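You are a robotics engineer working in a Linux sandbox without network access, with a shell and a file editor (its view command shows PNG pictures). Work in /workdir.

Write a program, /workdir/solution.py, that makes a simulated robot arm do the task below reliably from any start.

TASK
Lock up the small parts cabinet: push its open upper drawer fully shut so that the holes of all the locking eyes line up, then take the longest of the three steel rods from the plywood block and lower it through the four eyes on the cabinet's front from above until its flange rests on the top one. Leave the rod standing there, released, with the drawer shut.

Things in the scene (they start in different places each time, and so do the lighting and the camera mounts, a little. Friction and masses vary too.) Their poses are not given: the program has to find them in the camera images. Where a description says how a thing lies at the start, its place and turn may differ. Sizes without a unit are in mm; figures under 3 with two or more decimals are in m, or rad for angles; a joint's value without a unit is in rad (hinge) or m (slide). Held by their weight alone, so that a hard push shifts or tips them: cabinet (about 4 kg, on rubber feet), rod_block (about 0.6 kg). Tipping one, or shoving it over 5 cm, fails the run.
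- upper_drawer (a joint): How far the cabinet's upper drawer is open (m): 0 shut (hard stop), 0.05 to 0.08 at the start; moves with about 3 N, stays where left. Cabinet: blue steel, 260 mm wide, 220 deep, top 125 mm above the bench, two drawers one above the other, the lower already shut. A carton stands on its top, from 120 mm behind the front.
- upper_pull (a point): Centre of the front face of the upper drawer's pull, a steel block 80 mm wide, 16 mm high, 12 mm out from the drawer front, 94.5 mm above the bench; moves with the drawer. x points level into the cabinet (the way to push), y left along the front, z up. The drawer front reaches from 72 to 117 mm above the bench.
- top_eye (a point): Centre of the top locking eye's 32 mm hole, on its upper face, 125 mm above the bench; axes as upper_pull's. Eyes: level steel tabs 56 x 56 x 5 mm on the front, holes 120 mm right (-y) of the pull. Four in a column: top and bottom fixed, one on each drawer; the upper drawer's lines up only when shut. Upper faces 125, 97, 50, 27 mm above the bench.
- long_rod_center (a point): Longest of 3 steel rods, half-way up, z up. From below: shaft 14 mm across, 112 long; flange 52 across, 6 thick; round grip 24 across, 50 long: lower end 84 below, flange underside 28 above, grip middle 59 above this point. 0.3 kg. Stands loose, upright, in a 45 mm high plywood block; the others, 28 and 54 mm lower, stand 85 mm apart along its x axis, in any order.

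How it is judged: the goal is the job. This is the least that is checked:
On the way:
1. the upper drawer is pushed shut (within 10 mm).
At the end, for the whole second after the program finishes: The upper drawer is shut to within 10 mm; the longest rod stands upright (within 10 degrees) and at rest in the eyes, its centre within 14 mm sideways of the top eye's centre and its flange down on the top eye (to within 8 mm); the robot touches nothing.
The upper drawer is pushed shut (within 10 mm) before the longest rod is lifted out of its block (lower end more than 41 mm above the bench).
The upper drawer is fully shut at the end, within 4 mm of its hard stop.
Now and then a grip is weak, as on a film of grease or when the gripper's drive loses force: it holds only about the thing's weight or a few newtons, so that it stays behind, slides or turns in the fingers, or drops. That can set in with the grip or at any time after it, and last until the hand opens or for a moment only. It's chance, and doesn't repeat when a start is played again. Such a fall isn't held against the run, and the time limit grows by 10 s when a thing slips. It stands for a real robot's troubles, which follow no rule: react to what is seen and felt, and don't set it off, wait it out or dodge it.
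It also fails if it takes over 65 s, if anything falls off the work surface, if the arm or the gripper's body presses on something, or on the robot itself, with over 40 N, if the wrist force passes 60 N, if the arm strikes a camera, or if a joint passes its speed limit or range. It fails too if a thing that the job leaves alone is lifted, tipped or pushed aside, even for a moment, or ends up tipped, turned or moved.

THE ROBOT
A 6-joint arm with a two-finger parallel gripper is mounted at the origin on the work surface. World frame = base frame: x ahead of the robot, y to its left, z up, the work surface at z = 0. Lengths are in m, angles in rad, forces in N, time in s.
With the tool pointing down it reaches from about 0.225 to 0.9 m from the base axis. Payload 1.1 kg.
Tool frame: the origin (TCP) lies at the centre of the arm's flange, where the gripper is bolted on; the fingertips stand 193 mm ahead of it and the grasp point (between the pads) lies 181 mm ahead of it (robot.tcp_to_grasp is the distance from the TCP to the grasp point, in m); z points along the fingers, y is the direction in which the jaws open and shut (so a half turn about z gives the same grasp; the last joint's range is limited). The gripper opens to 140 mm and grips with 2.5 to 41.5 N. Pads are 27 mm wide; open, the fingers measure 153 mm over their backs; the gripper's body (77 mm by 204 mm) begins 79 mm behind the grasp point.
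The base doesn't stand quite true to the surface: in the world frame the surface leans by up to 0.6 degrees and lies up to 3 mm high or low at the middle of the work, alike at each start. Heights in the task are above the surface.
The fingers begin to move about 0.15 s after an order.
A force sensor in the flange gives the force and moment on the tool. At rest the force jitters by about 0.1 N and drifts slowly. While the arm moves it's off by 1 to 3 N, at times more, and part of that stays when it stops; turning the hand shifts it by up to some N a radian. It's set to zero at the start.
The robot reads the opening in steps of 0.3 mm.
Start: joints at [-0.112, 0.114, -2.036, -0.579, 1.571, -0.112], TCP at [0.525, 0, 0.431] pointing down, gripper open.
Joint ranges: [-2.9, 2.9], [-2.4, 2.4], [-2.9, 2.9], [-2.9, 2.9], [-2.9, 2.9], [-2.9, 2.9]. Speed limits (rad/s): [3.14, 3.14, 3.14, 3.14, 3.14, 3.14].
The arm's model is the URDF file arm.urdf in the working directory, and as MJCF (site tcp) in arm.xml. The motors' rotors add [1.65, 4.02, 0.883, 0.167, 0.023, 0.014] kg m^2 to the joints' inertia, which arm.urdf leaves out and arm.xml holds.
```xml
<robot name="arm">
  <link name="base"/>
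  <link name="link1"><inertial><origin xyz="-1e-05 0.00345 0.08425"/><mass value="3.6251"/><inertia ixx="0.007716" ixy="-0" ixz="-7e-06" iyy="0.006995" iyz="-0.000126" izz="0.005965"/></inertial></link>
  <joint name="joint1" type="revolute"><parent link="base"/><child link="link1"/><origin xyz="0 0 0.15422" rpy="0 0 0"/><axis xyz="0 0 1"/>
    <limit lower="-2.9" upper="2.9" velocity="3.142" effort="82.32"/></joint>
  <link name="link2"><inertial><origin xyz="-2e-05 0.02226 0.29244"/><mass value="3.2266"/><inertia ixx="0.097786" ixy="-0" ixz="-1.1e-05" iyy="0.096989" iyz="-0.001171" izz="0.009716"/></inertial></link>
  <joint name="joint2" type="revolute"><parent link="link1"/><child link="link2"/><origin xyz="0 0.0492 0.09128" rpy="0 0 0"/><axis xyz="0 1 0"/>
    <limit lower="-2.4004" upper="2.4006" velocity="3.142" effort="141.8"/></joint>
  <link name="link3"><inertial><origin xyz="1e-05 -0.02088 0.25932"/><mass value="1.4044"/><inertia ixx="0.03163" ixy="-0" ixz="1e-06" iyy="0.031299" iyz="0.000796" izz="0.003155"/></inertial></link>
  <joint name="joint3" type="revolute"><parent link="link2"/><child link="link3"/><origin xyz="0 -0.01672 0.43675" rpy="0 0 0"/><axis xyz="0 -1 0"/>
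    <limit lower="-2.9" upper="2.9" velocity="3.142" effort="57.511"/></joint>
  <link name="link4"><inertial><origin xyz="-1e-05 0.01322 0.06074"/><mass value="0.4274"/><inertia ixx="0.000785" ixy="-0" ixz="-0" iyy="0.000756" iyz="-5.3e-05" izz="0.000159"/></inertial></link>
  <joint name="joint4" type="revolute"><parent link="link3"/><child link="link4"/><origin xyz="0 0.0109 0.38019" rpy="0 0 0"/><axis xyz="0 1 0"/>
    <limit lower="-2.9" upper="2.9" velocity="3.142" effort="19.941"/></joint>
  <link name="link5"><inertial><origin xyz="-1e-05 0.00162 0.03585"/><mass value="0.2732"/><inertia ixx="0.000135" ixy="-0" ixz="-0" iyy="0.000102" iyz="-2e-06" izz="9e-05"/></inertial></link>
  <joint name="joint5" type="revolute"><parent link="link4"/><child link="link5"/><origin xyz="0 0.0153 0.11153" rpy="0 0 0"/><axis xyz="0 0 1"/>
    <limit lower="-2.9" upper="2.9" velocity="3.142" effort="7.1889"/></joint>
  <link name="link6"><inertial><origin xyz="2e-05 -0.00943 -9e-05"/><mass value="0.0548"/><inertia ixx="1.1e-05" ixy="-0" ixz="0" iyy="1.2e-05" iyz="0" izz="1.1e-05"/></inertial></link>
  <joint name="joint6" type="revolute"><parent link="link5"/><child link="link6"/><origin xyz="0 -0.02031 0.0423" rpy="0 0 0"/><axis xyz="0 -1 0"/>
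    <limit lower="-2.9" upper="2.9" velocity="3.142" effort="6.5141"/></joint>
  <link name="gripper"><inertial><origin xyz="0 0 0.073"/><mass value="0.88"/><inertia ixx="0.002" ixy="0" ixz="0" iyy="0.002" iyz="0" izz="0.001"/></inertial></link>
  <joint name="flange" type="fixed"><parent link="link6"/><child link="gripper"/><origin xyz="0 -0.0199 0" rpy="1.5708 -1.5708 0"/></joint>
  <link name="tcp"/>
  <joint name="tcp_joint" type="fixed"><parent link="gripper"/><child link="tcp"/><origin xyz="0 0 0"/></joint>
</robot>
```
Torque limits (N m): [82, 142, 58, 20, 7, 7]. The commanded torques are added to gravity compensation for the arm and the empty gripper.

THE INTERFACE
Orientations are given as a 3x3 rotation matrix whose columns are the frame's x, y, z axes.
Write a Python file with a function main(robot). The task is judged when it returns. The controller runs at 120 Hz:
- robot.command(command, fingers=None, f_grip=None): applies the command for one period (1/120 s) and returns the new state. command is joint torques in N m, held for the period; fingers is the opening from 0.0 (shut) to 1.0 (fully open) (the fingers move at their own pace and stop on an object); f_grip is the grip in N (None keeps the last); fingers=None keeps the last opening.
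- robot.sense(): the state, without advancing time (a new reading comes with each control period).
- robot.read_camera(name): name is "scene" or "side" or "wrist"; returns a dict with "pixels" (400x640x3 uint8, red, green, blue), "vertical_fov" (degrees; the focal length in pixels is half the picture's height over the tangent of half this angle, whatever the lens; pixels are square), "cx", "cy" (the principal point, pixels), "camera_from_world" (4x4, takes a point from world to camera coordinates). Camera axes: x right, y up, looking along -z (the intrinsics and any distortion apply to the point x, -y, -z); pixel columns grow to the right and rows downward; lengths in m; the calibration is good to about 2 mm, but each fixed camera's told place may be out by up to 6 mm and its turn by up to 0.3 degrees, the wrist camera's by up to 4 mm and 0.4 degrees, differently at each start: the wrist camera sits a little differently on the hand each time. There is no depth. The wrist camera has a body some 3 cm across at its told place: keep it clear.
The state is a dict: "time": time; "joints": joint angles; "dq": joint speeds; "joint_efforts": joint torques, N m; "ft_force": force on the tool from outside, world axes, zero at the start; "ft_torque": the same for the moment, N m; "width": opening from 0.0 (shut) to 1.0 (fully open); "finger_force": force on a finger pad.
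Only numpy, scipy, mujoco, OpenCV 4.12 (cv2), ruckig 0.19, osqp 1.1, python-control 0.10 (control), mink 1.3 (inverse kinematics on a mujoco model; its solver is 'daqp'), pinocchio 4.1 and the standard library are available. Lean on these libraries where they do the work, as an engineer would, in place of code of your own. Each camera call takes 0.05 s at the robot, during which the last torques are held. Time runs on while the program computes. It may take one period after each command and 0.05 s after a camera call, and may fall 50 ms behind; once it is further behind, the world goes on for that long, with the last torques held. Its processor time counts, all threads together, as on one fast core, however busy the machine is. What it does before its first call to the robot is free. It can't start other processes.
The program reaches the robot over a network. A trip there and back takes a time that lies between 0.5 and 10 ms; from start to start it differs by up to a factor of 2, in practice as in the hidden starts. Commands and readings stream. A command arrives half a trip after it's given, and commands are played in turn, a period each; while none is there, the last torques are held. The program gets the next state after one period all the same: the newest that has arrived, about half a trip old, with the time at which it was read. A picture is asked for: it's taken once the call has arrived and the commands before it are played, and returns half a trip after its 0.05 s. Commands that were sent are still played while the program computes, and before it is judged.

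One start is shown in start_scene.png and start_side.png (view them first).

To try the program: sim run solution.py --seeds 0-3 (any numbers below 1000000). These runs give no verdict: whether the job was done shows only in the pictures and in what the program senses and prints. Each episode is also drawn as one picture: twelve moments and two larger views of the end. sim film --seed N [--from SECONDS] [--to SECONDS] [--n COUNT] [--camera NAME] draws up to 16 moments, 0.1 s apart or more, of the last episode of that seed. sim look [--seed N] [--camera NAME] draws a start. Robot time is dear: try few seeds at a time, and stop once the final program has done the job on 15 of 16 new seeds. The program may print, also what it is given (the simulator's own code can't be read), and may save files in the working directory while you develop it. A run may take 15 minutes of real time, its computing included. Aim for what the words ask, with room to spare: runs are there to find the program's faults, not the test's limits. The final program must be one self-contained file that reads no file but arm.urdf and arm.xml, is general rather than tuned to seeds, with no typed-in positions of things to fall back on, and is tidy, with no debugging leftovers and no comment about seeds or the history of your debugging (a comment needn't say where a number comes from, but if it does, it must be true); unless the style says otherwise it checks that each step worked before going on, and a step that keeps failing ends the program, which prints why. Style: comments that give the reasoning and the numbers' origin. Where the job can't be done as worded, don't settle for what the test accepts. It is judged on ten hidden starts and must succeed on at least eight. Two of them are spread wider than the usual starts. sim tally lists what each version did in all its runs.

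```bash
cd /workdir; ls -la; cat arm.xml; sim --help; nproc
```

View /workdir/start_scene.png

View /workdir/start_side.png

```text
total 760
drwxr-xr-x  3 agent agent   4096 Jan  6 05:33 .
drwxr-xr-x 23 root  root    4096 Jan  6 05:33 ..
-rw-r--r--  1 agent agent   3027 Jan  1  1970 arm.urdf
-rw-r--r--  1 agent agent   2066 Jan  1  1970 arm.xml
drwxr-xr-x  2 agent agent   4096 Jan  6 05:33 pics
-rw-r--r--  1 agent agent 354537 Jan  1  1970 start_scene.png
-rw-r--r--  1 agent agent 400148 Jan  1  1970 start_side.png
<mujoco model="arm">
  <compiler angle="radian" eulerseq="XYZ"/>
  <worldbody>
    <body name="link1" pos="0 0 0.15422" euler="0 0 0">
      <joint name="joint1" axis="0 0 1" range="-2.9 2.9" armature="1.65"/>
      <inertial pos="-1e-05 0.00345 0.08425" mass="3.6251" fullinertia="0.007716 0.006995 0.005965 -0 -7e-06 -0.000126"/>
      <body name="link2" pos="0 0.0492 0.09128" euler="0 0 0">
        <joint name="joint2" axis="0 1 0" range="-2.4004 2.4006" armature="4.02"/>
        <inertial pos="-2e-05 0.02226 0.29244" mass="3.2266" fullinertia="0.097786 0.096989 0.009716 -0 -1.1e-05 -0.001171"/>
        <body name="link3" pos="0 -0.01672 0.43675" euler="0 0 0">
          <joint name="joint3" axis="0 -1 0" range="-2.9 2.9" armature="0.883"/>
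          <inertial pos="1e-05 -0.02088 0.25932" mass="1.4044" fullinertia="0.03163 0.031299 0.003155 -0 1e-06 0.000796"/>
          <body name="link4" pos="0 0.0109 0.38019" euler="0 0 0">
            <joint name="joint4" axis="0 1 0" range="-2.9 2.9" armature="0.167"/>
            <inertial pos="-1e-05 0.01322 0.06074" mass="0.4274" fullinertia="0.000785 0.000756 0.000159 -0 -0 -5.3e-05"/>
            <body name="link5" pos="0 0.0153 0.11153" euler="0 0 0">
              <joint name="joint5" axis="0 0 1" range="-2.9 2.9" armature="0.0232"/>
              <inertial pos="-1e-05 0.00162 0.03585" mass="0.2732" fullinertia="0.000135 0.000102 9e-05 -0 -0 -2e-06"/>
              <body name="link6" pos="0 -0.02031 0.0423" euler="0 0 0">
                <joint name="joint6" axis="0 -1 0" range="-2.9 2.9" armature="0.0136"/>
                <inertial pos="2e-05 -0.00943 -9e-05" mass="0.0548" fullinertia="1.1e-05 1.2e-05 1.1e-05 -0 0 0"/>
                <body name="gripper" pos="0 -0.0199 0" euler="1.5708 -1.5708 0">
                  <inertial pos="0 0 0.073" mass="0.88" diaginertia="0.002 0.002 0.001"/>
                  <site name="tcp" pos="0 0 0"/>
                </body>
              </body>
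            </body>
          </body>
        </body>
      </body>
    </body>
  </worldbody>
</mujoco>usage: sim [-h] {run,look,film,tally} ...

positional arguments:
  {run,look,film,tally}

options:
  -h, --help            show this help message and exit
4
```

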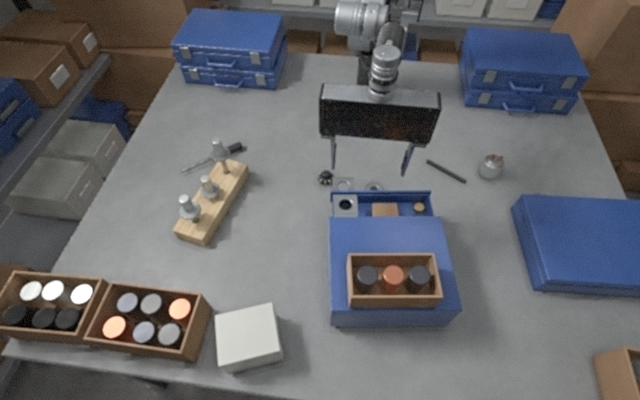

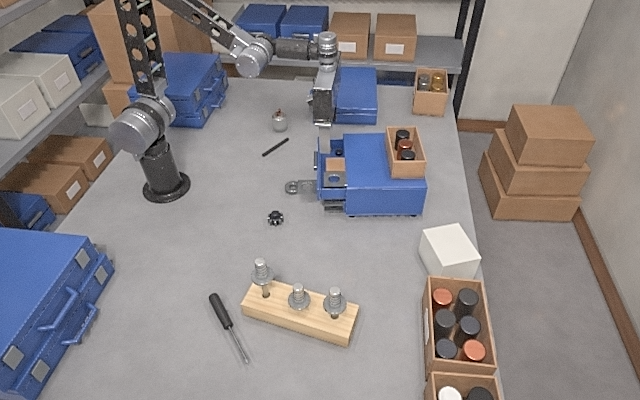

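```bash
cd /workdir; sim run --help; sim look --help; sim film --help; sim tally; for s in 1 2 3 4 5 6; do for c in scene side wrist; do sim look --seed $s --camera $c; done; done; ls pics; which python python3; python3 -c "import cv2,mujoco,scipy;print(mujoco.__version__,scipy.__version__)"
```

```text
usage: sim run [-h] [--seeds SEEDS] [--film] program

positional arguments:
  program

options:
  -h, --help     show this help message and exit
  --seeds SEEDS
  --film
usage: sim look [-h] [--seed SEED] [--camera CAMERA]

options:
  -h, --help       show this help message and exit
  --seed SEED
  --camera CAMERA
usage: sim film [-h] [--seed SEED] [--from START] [--to STOP] [--n N]
                [--camera CAMERA]

options:
  -h, --help       show this help message and exit
  --seed SEED
  --from START
  --to STOP
  --n N
  --camera CAMERA
no runs yet
picture: /workdir/pics/look_1.png
picture: /workdir/pics/look_2.png
picture: /workdir/pics/look_3.png
picture: /workdir/pics/look_4.png
picture: /workdir/pics/look_5.png
picture: /workdir/pics/look_6.png
picture: /workdir/pics/look_7.png
picture: /workdir/pics/look_8.png
picture: /workdir/pics/look_9.png
picture: /workdir/pics/look_10.png
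picture: /workdir/pics/look_11.png
picture: /workdir/pics/look_12.png
picture: /workdir/pics/look_13.png
picture: /workdir/pics/look_14.png
picture: /workdir/pics/look_15.png
picture: /workdir/pics/look_16.png
picture: /workdir/pics/look_17.png
picture: /workdir/pics/look_18.png
look_1.png
look_10.png
look_11.png
look_12.png
look_13.png
look_14.png
look_15.png
look_16.png
look_17.png
look_18.png
look_2.png
look_3.png
look_4.png
look_5.png
look_6.png
look_7.png
look_8.png
look_9.png
/bin/python
/bin/python3
3.10.0 1.16.1
```

```bash
cd /workdir; python -c "
import cv2,numpy as np
im=[cv2.imread(f'pics/look_{i}.png') for i in range(1,19)]
print([i.shape for i in im])
for k in range(2):
  cv2.imwrite(f'm{k}.png',np.vstack([np.hstack(im[k*9+3*j:k*9+3*j+3]) for j in range(3)]))"
```

View /workdir/m0.png

View /workdir/m1.png

```text
[(400, 640, 3), (400, 640, 3), (400, 640, 3), (400, 640, 3), (400, 640, 3), (400, 640, 3), (400, 640, 3), (400, 640, 3), (400, 640, 3), (400, 640, 3), (400, 640, 3), (400, 640, 3), (400, 640, 3), (400, 640, 3), (400, 640, 3), (400, 640, 3), (400, 640, 3), (400, 640, 3)]
```

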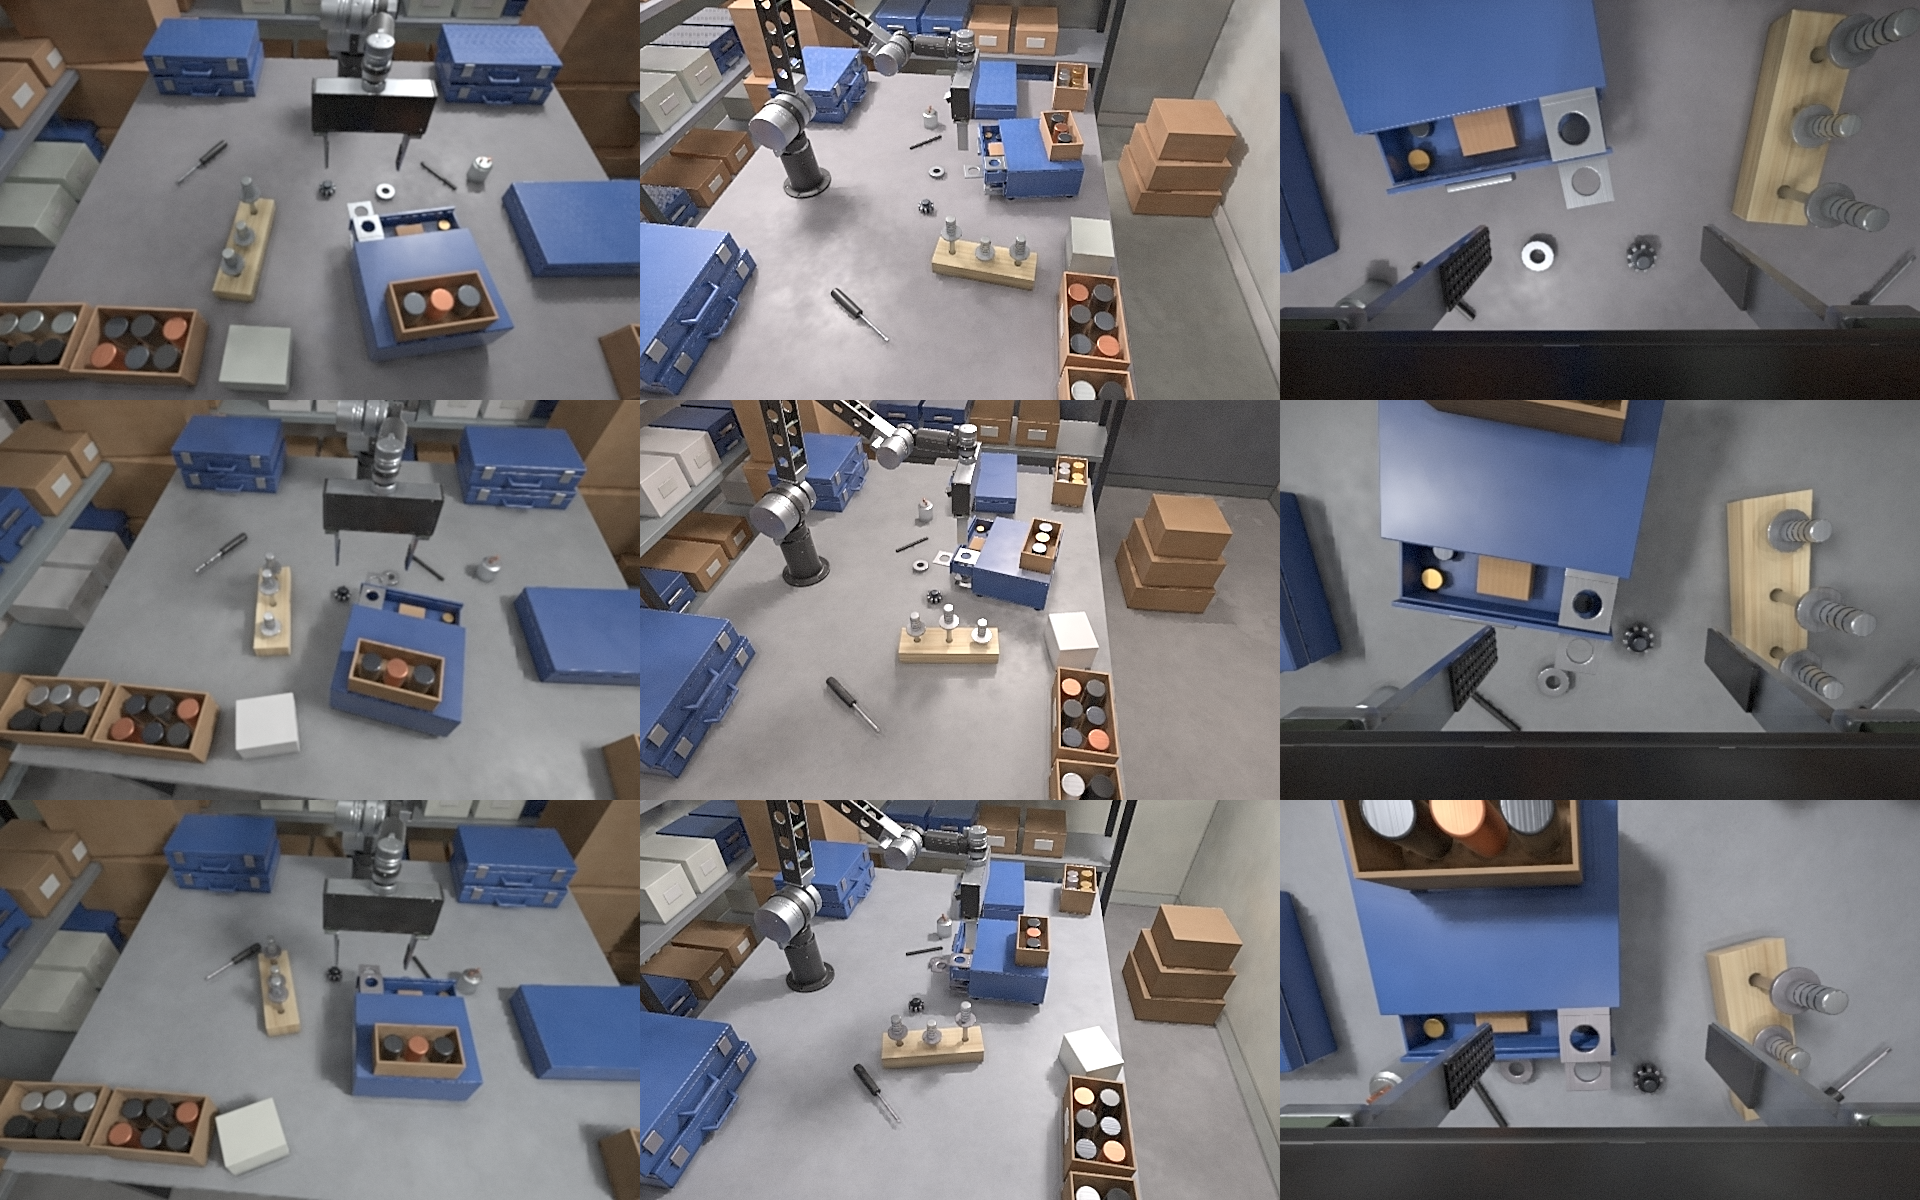

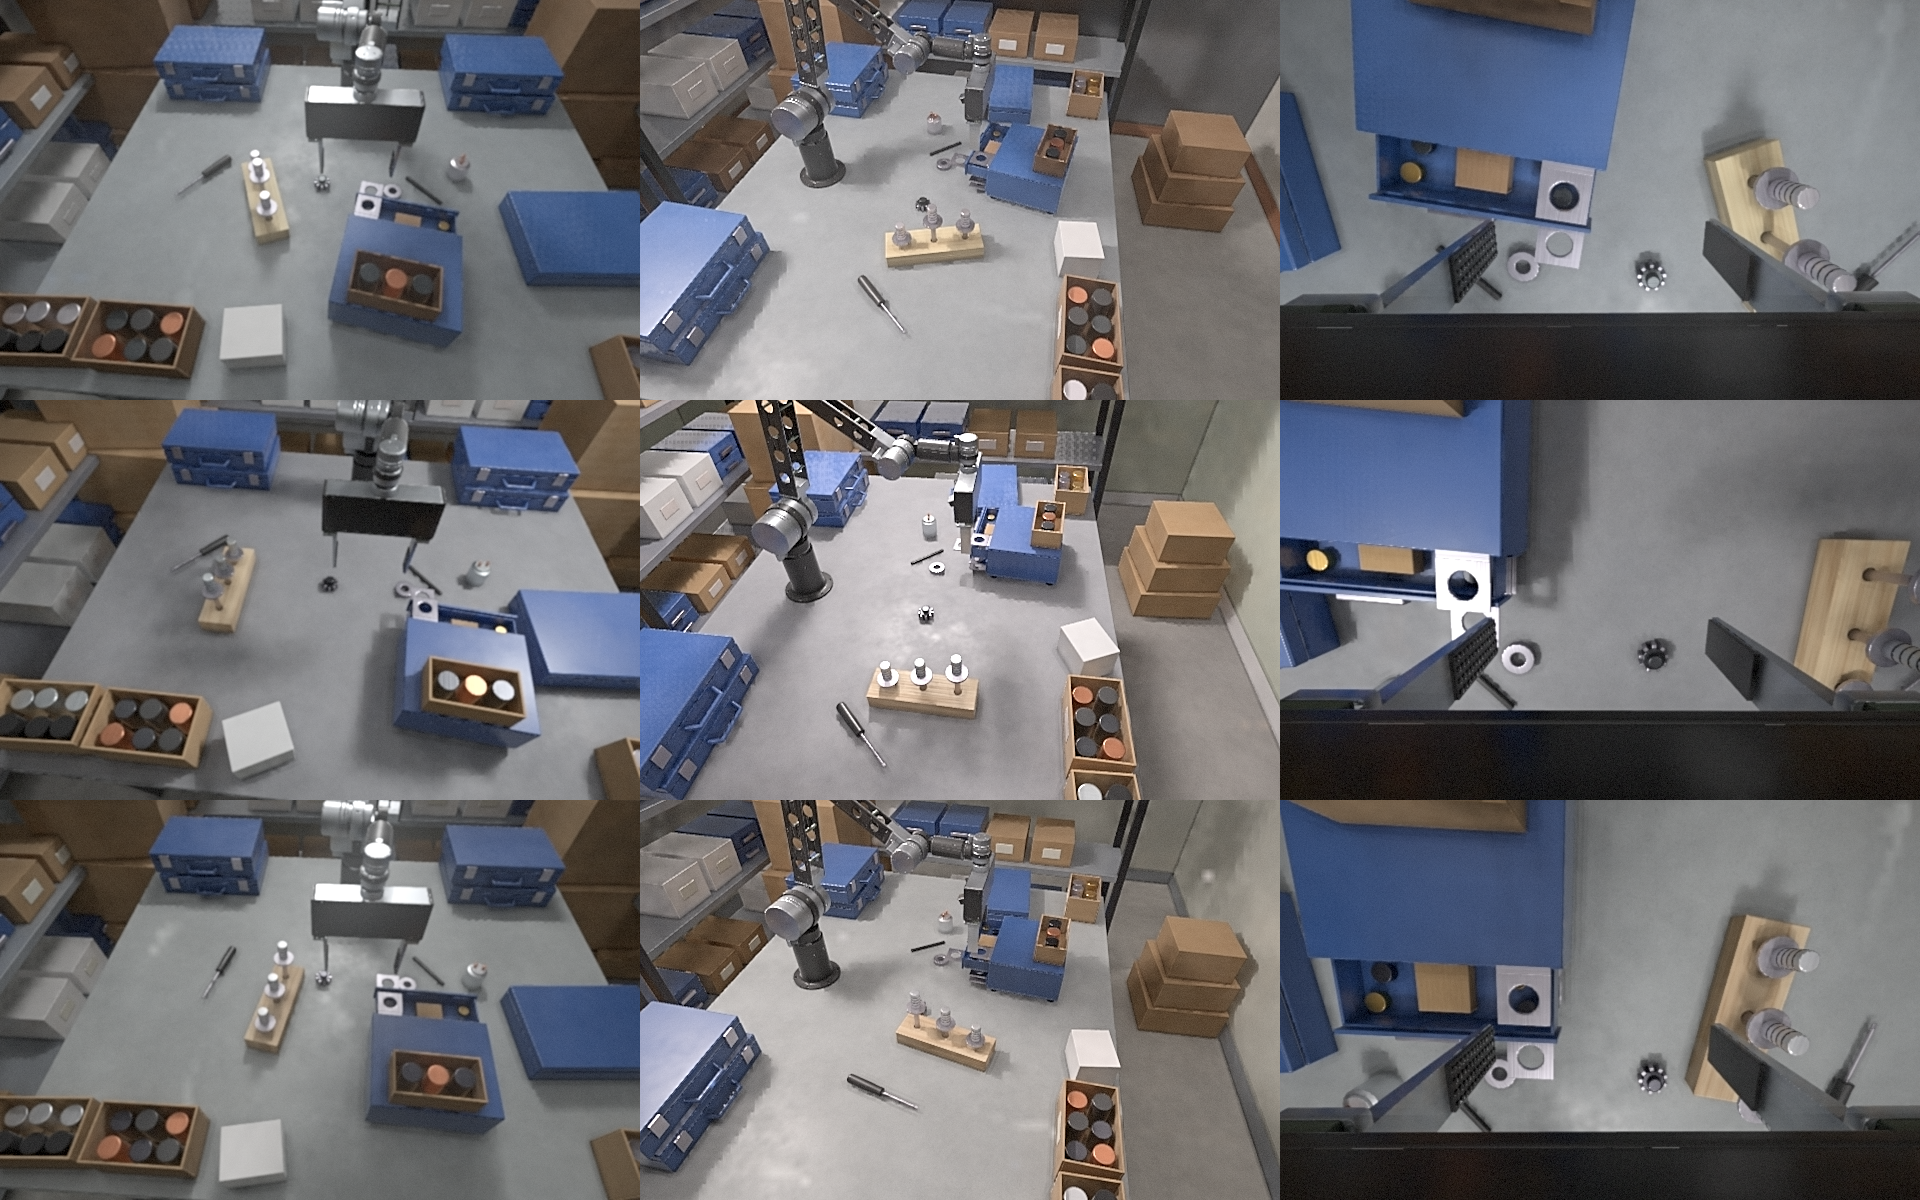

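```bash
cd /workdir; mkdir -p dev data; cat > dev/probe.py <<'E'
import numpy as np, mujoco, pickle, time, os
from scipy.spatial.transform import Rotation as Rot
m=mujoco.MjModel.from_xml_path('arm.xml'); d=mujoco.MjData(m)
DT=1/120
def fk(q):
    d.qpos[:]=q; mujoco.mj_kinematics(m,d); mujoco.mj_comPos(m,d)
    J=np.zeros((6,6)); mujoco.mj_jacSite(m,d,J[:3],J[3:],0)
    return d.site_xpos[0].copy(), d.site_xmat[0].reshape(3,3).copy(), J
def ik(p,R,q):
    q=q.copy()
    for i in range(50):
        a,B,J=fk(q); e=np.r_[p-a,Rot.from_matrix(R@B.T).as_rotvec()]
        if np.abs(e).max()<1e-7: break
        s=np.linalg.solve(J,e); q+=s*min(1,.3/np.abs(s).max())
    return q
def main(robot):
    m.opt.gravity[:]=0
    s=robot.sense(); print(s, robot.tcp_to_grasp, [a for a in dir(robot) if a[0]!='_'])
    q=np.array(s['joints']); p0,R0,_=fk(q); print(p0,R0)
    shots=[];log=[]
    def shot(n):
        c=robot.read_camera(n); c=dict(c); c['name']=n; c['q']=np.array(robot.sense()['joints']); shots.append(c); return c
    for n in ['scene','side','wrist']:
        c=shot(n); print({k:v for k,v in c.items() if k!='pixels'})
    T=np.eye(4);T[:3,:3]=R0;T[:3,3]=p0
    print(np.linalg.inv(T)@np.linalg.inv(c['camera_from_world']))
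    I=np.zeros(6); M=np.zeros((6,6)); w=22
    def step(qd,vd,ad,f=None):
        nonlocal s,I
        d.qpos[:]=s['joints']; d.qvel[:]=vd; d.qacc[:]=ad; mujoco.mj_inverse(m,d); ff=d.qfrc_inverse.copy()
        e=qd-s['joints']; ev=vd-s['dq']
        kp=np.array([1500,2500,1000,160,25,15.]); kd=np.array([100,170,60,8,1.1,.65])
        I+=kp*e*DT*4
        tau=ff+kp*e+kd*ev+I
        s=robot.command(tau,fingers=f)
        log.append(np.r_[s['time'],qd,vd,s['joints'],s['dq'],tau,s['ft_force'],s['ft_torque'],s['width'],s['finger_force'],s['joint_efforts']])
    def go(p,yaw,T=1.3,f=None):
        nonlocal q
        q1=ik(np.array(p),Rot.from_euler('z',yaw).as_matrix()@R0,q)
        for t in np.arange(1,int(T/DT)+1)/int(T/DT):
            step(q+(q1-q)*(10*t**3-15*t**4+6*t**5),(q1-q)*(30*t**2-60*t**3+30*t**4)/T,(q1-q)*(60*t-180*t**2+120*t**3)/T**2,f)
        q=q1
        for i in range(50): step(q,0*q,0*q)
    s=robot.sense()
    for p,y in [([.48,.1,.5],0),([.5,.0,.42],0),([.5,.0,.42],-1.2),([.45,-.25,.5],0),([.45,-.25,.43],0),([.5,-.25,.43],-1.2),([.5,-.25,.43],1.2)]:
        go(p,y); shot('wrist'); s=robot.sense()
    shot('scene');shot('side')
    go([.5,-.1,.45],0,f=0.); shot('wrist')
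    n=len(os.listdir('data'))
    pickle.dump((shots,np.array(log)),open(f'data/probe_{int(time.time()*1000)}.pkl','wb'))
E
sim run dev/probe.py --seeds 1; ls data
```

```text
seed 1: stopped at 11.37 s: joint 6 passed its speed limit (11.37 s)
  peaks (forces smoothed over 0.04 s; joint_speed as a share of its limit): {'wrist_N': 0.88, 'joint_speed': 1.1}
  printed:
    {'time': 0.0, 'joints': array([-0.11199928,  0.11446916, -2.03697459, -0.57779355,  1.5708017 ,
           -0.11199737]), 'dq': array([-3.33478332e-04,  3.47993597e-04, -1.53406992e-03, -8.19968145e-05,
            1.92382541e-03,  1.48405855e-03]), 'joint_efforts': array([  0.05228564, -12.58005877,  10.30669848,  -2.18094496,
             0.04184963,   0.04293507]), 'ft_force': array([0., 0., 0.]), 'ft_torque': array([0.01182379, 0.00788207, 0.00445533]), 'finger_force': 0.0, 'width': 1.0005872242910343} 0.1813 ['Unreachable', 'command', 'read_camera', 'sense', 'tcp_to_grasp']
    [5.24770841e-01 2.92413262e-05 4.30183797e-01] [[ 9.99995980e-01 -6.06423551e-06 -2.83539456e-03]
     [-5.13429783e-06 -9.99999946e-01  3.27981865e-04]
     [-2.83539640e-03 -3.27965988e-04 -9.99995926e-01]]
    {'vertical_fov': 58.78134952865091, 'cx': 317.9473154509573, 'cy': 200.86871440407222, 'camera_from_world': array([[-0.03828128,  0.99925159,  0.00554939,  0.10892854],
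           [-0.80079147, -0.03399918,  0.59797749,  0.3551032 ],
           [ 0.59771863,  0.01844744,  0.80149369, -1.24062225],
           [ 0.        ,  0.        ,  0.        ,  1.        ]]), 'name': 'scene', 'q': array([-0.11200121,  0.11446814, -2.03697801, -0.57778687,  1.57080266,
           -0.11200289])}
    {'vertical_fov': 51.41386334078138, 'cx': 321.23345255474175, 'cy': 195.1099059947498, 'camera_from_world': array([[ 0.98966637,  0.14062785, -0.02800517, -0.49974087],
           [-0.07815993,  0.69280996,  0.71687195,  0.04252759],
           [ 0.12021442, -0.70727517,  0.69664218, -1.34594644],
           [ 0.        ,  0.        ,  0.        ,  1.        ]]), 'name': 'side', 'q': array([-0.11199934,  0.11446795, -2.03698329, -0.57778592,  1.57079256,
           -0.1120035 ])}
    {'vertical_fov': 71.89789883350761, 'cx': 316.79990711494276, 'cy': 200.69195602408922, 'camera_from_world': array([[-3.66761862e-04, -9.99999738e-01, -6.24418403e-04,
             3.07604604e-03],
           [ 9.69790293e-01, -2.03361494e-04, -2.43940045e-01,
            -4.76996342e-01],
           [ 2.43939854e-01, -6.95022811e-04,  9.69790114e-01,
            -5.42331415e-01],
           [ 0.00000000e+00,  0.00000000e+00,  0.00000000e+00,
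             1.00000000e+00]]), 'name': 'wrist', 'q': array([-0.11200064,  0.1144707 , -2.03698988, -0.57777927,  1.57080078,
           -0.11200469])}
    [[-3.59855618e-04  9.70478063e-01  2.41189137e-01  7.01710486e-02]
     [ 9.99999891e-01  2.77484484e-04  3.75485292e-04 -2.56653984e-03]
     [ 2.97473996e-04  2.41189246e-01 -9.70478057e-01  2.03947031e-02]
     [ 0.00000000e+00  0.00000000e+00  0.00000000e+00  1.00000000e+00]]
seed 1 drawn, picture: /workdir/pics/film_1_1.png
1 run
```

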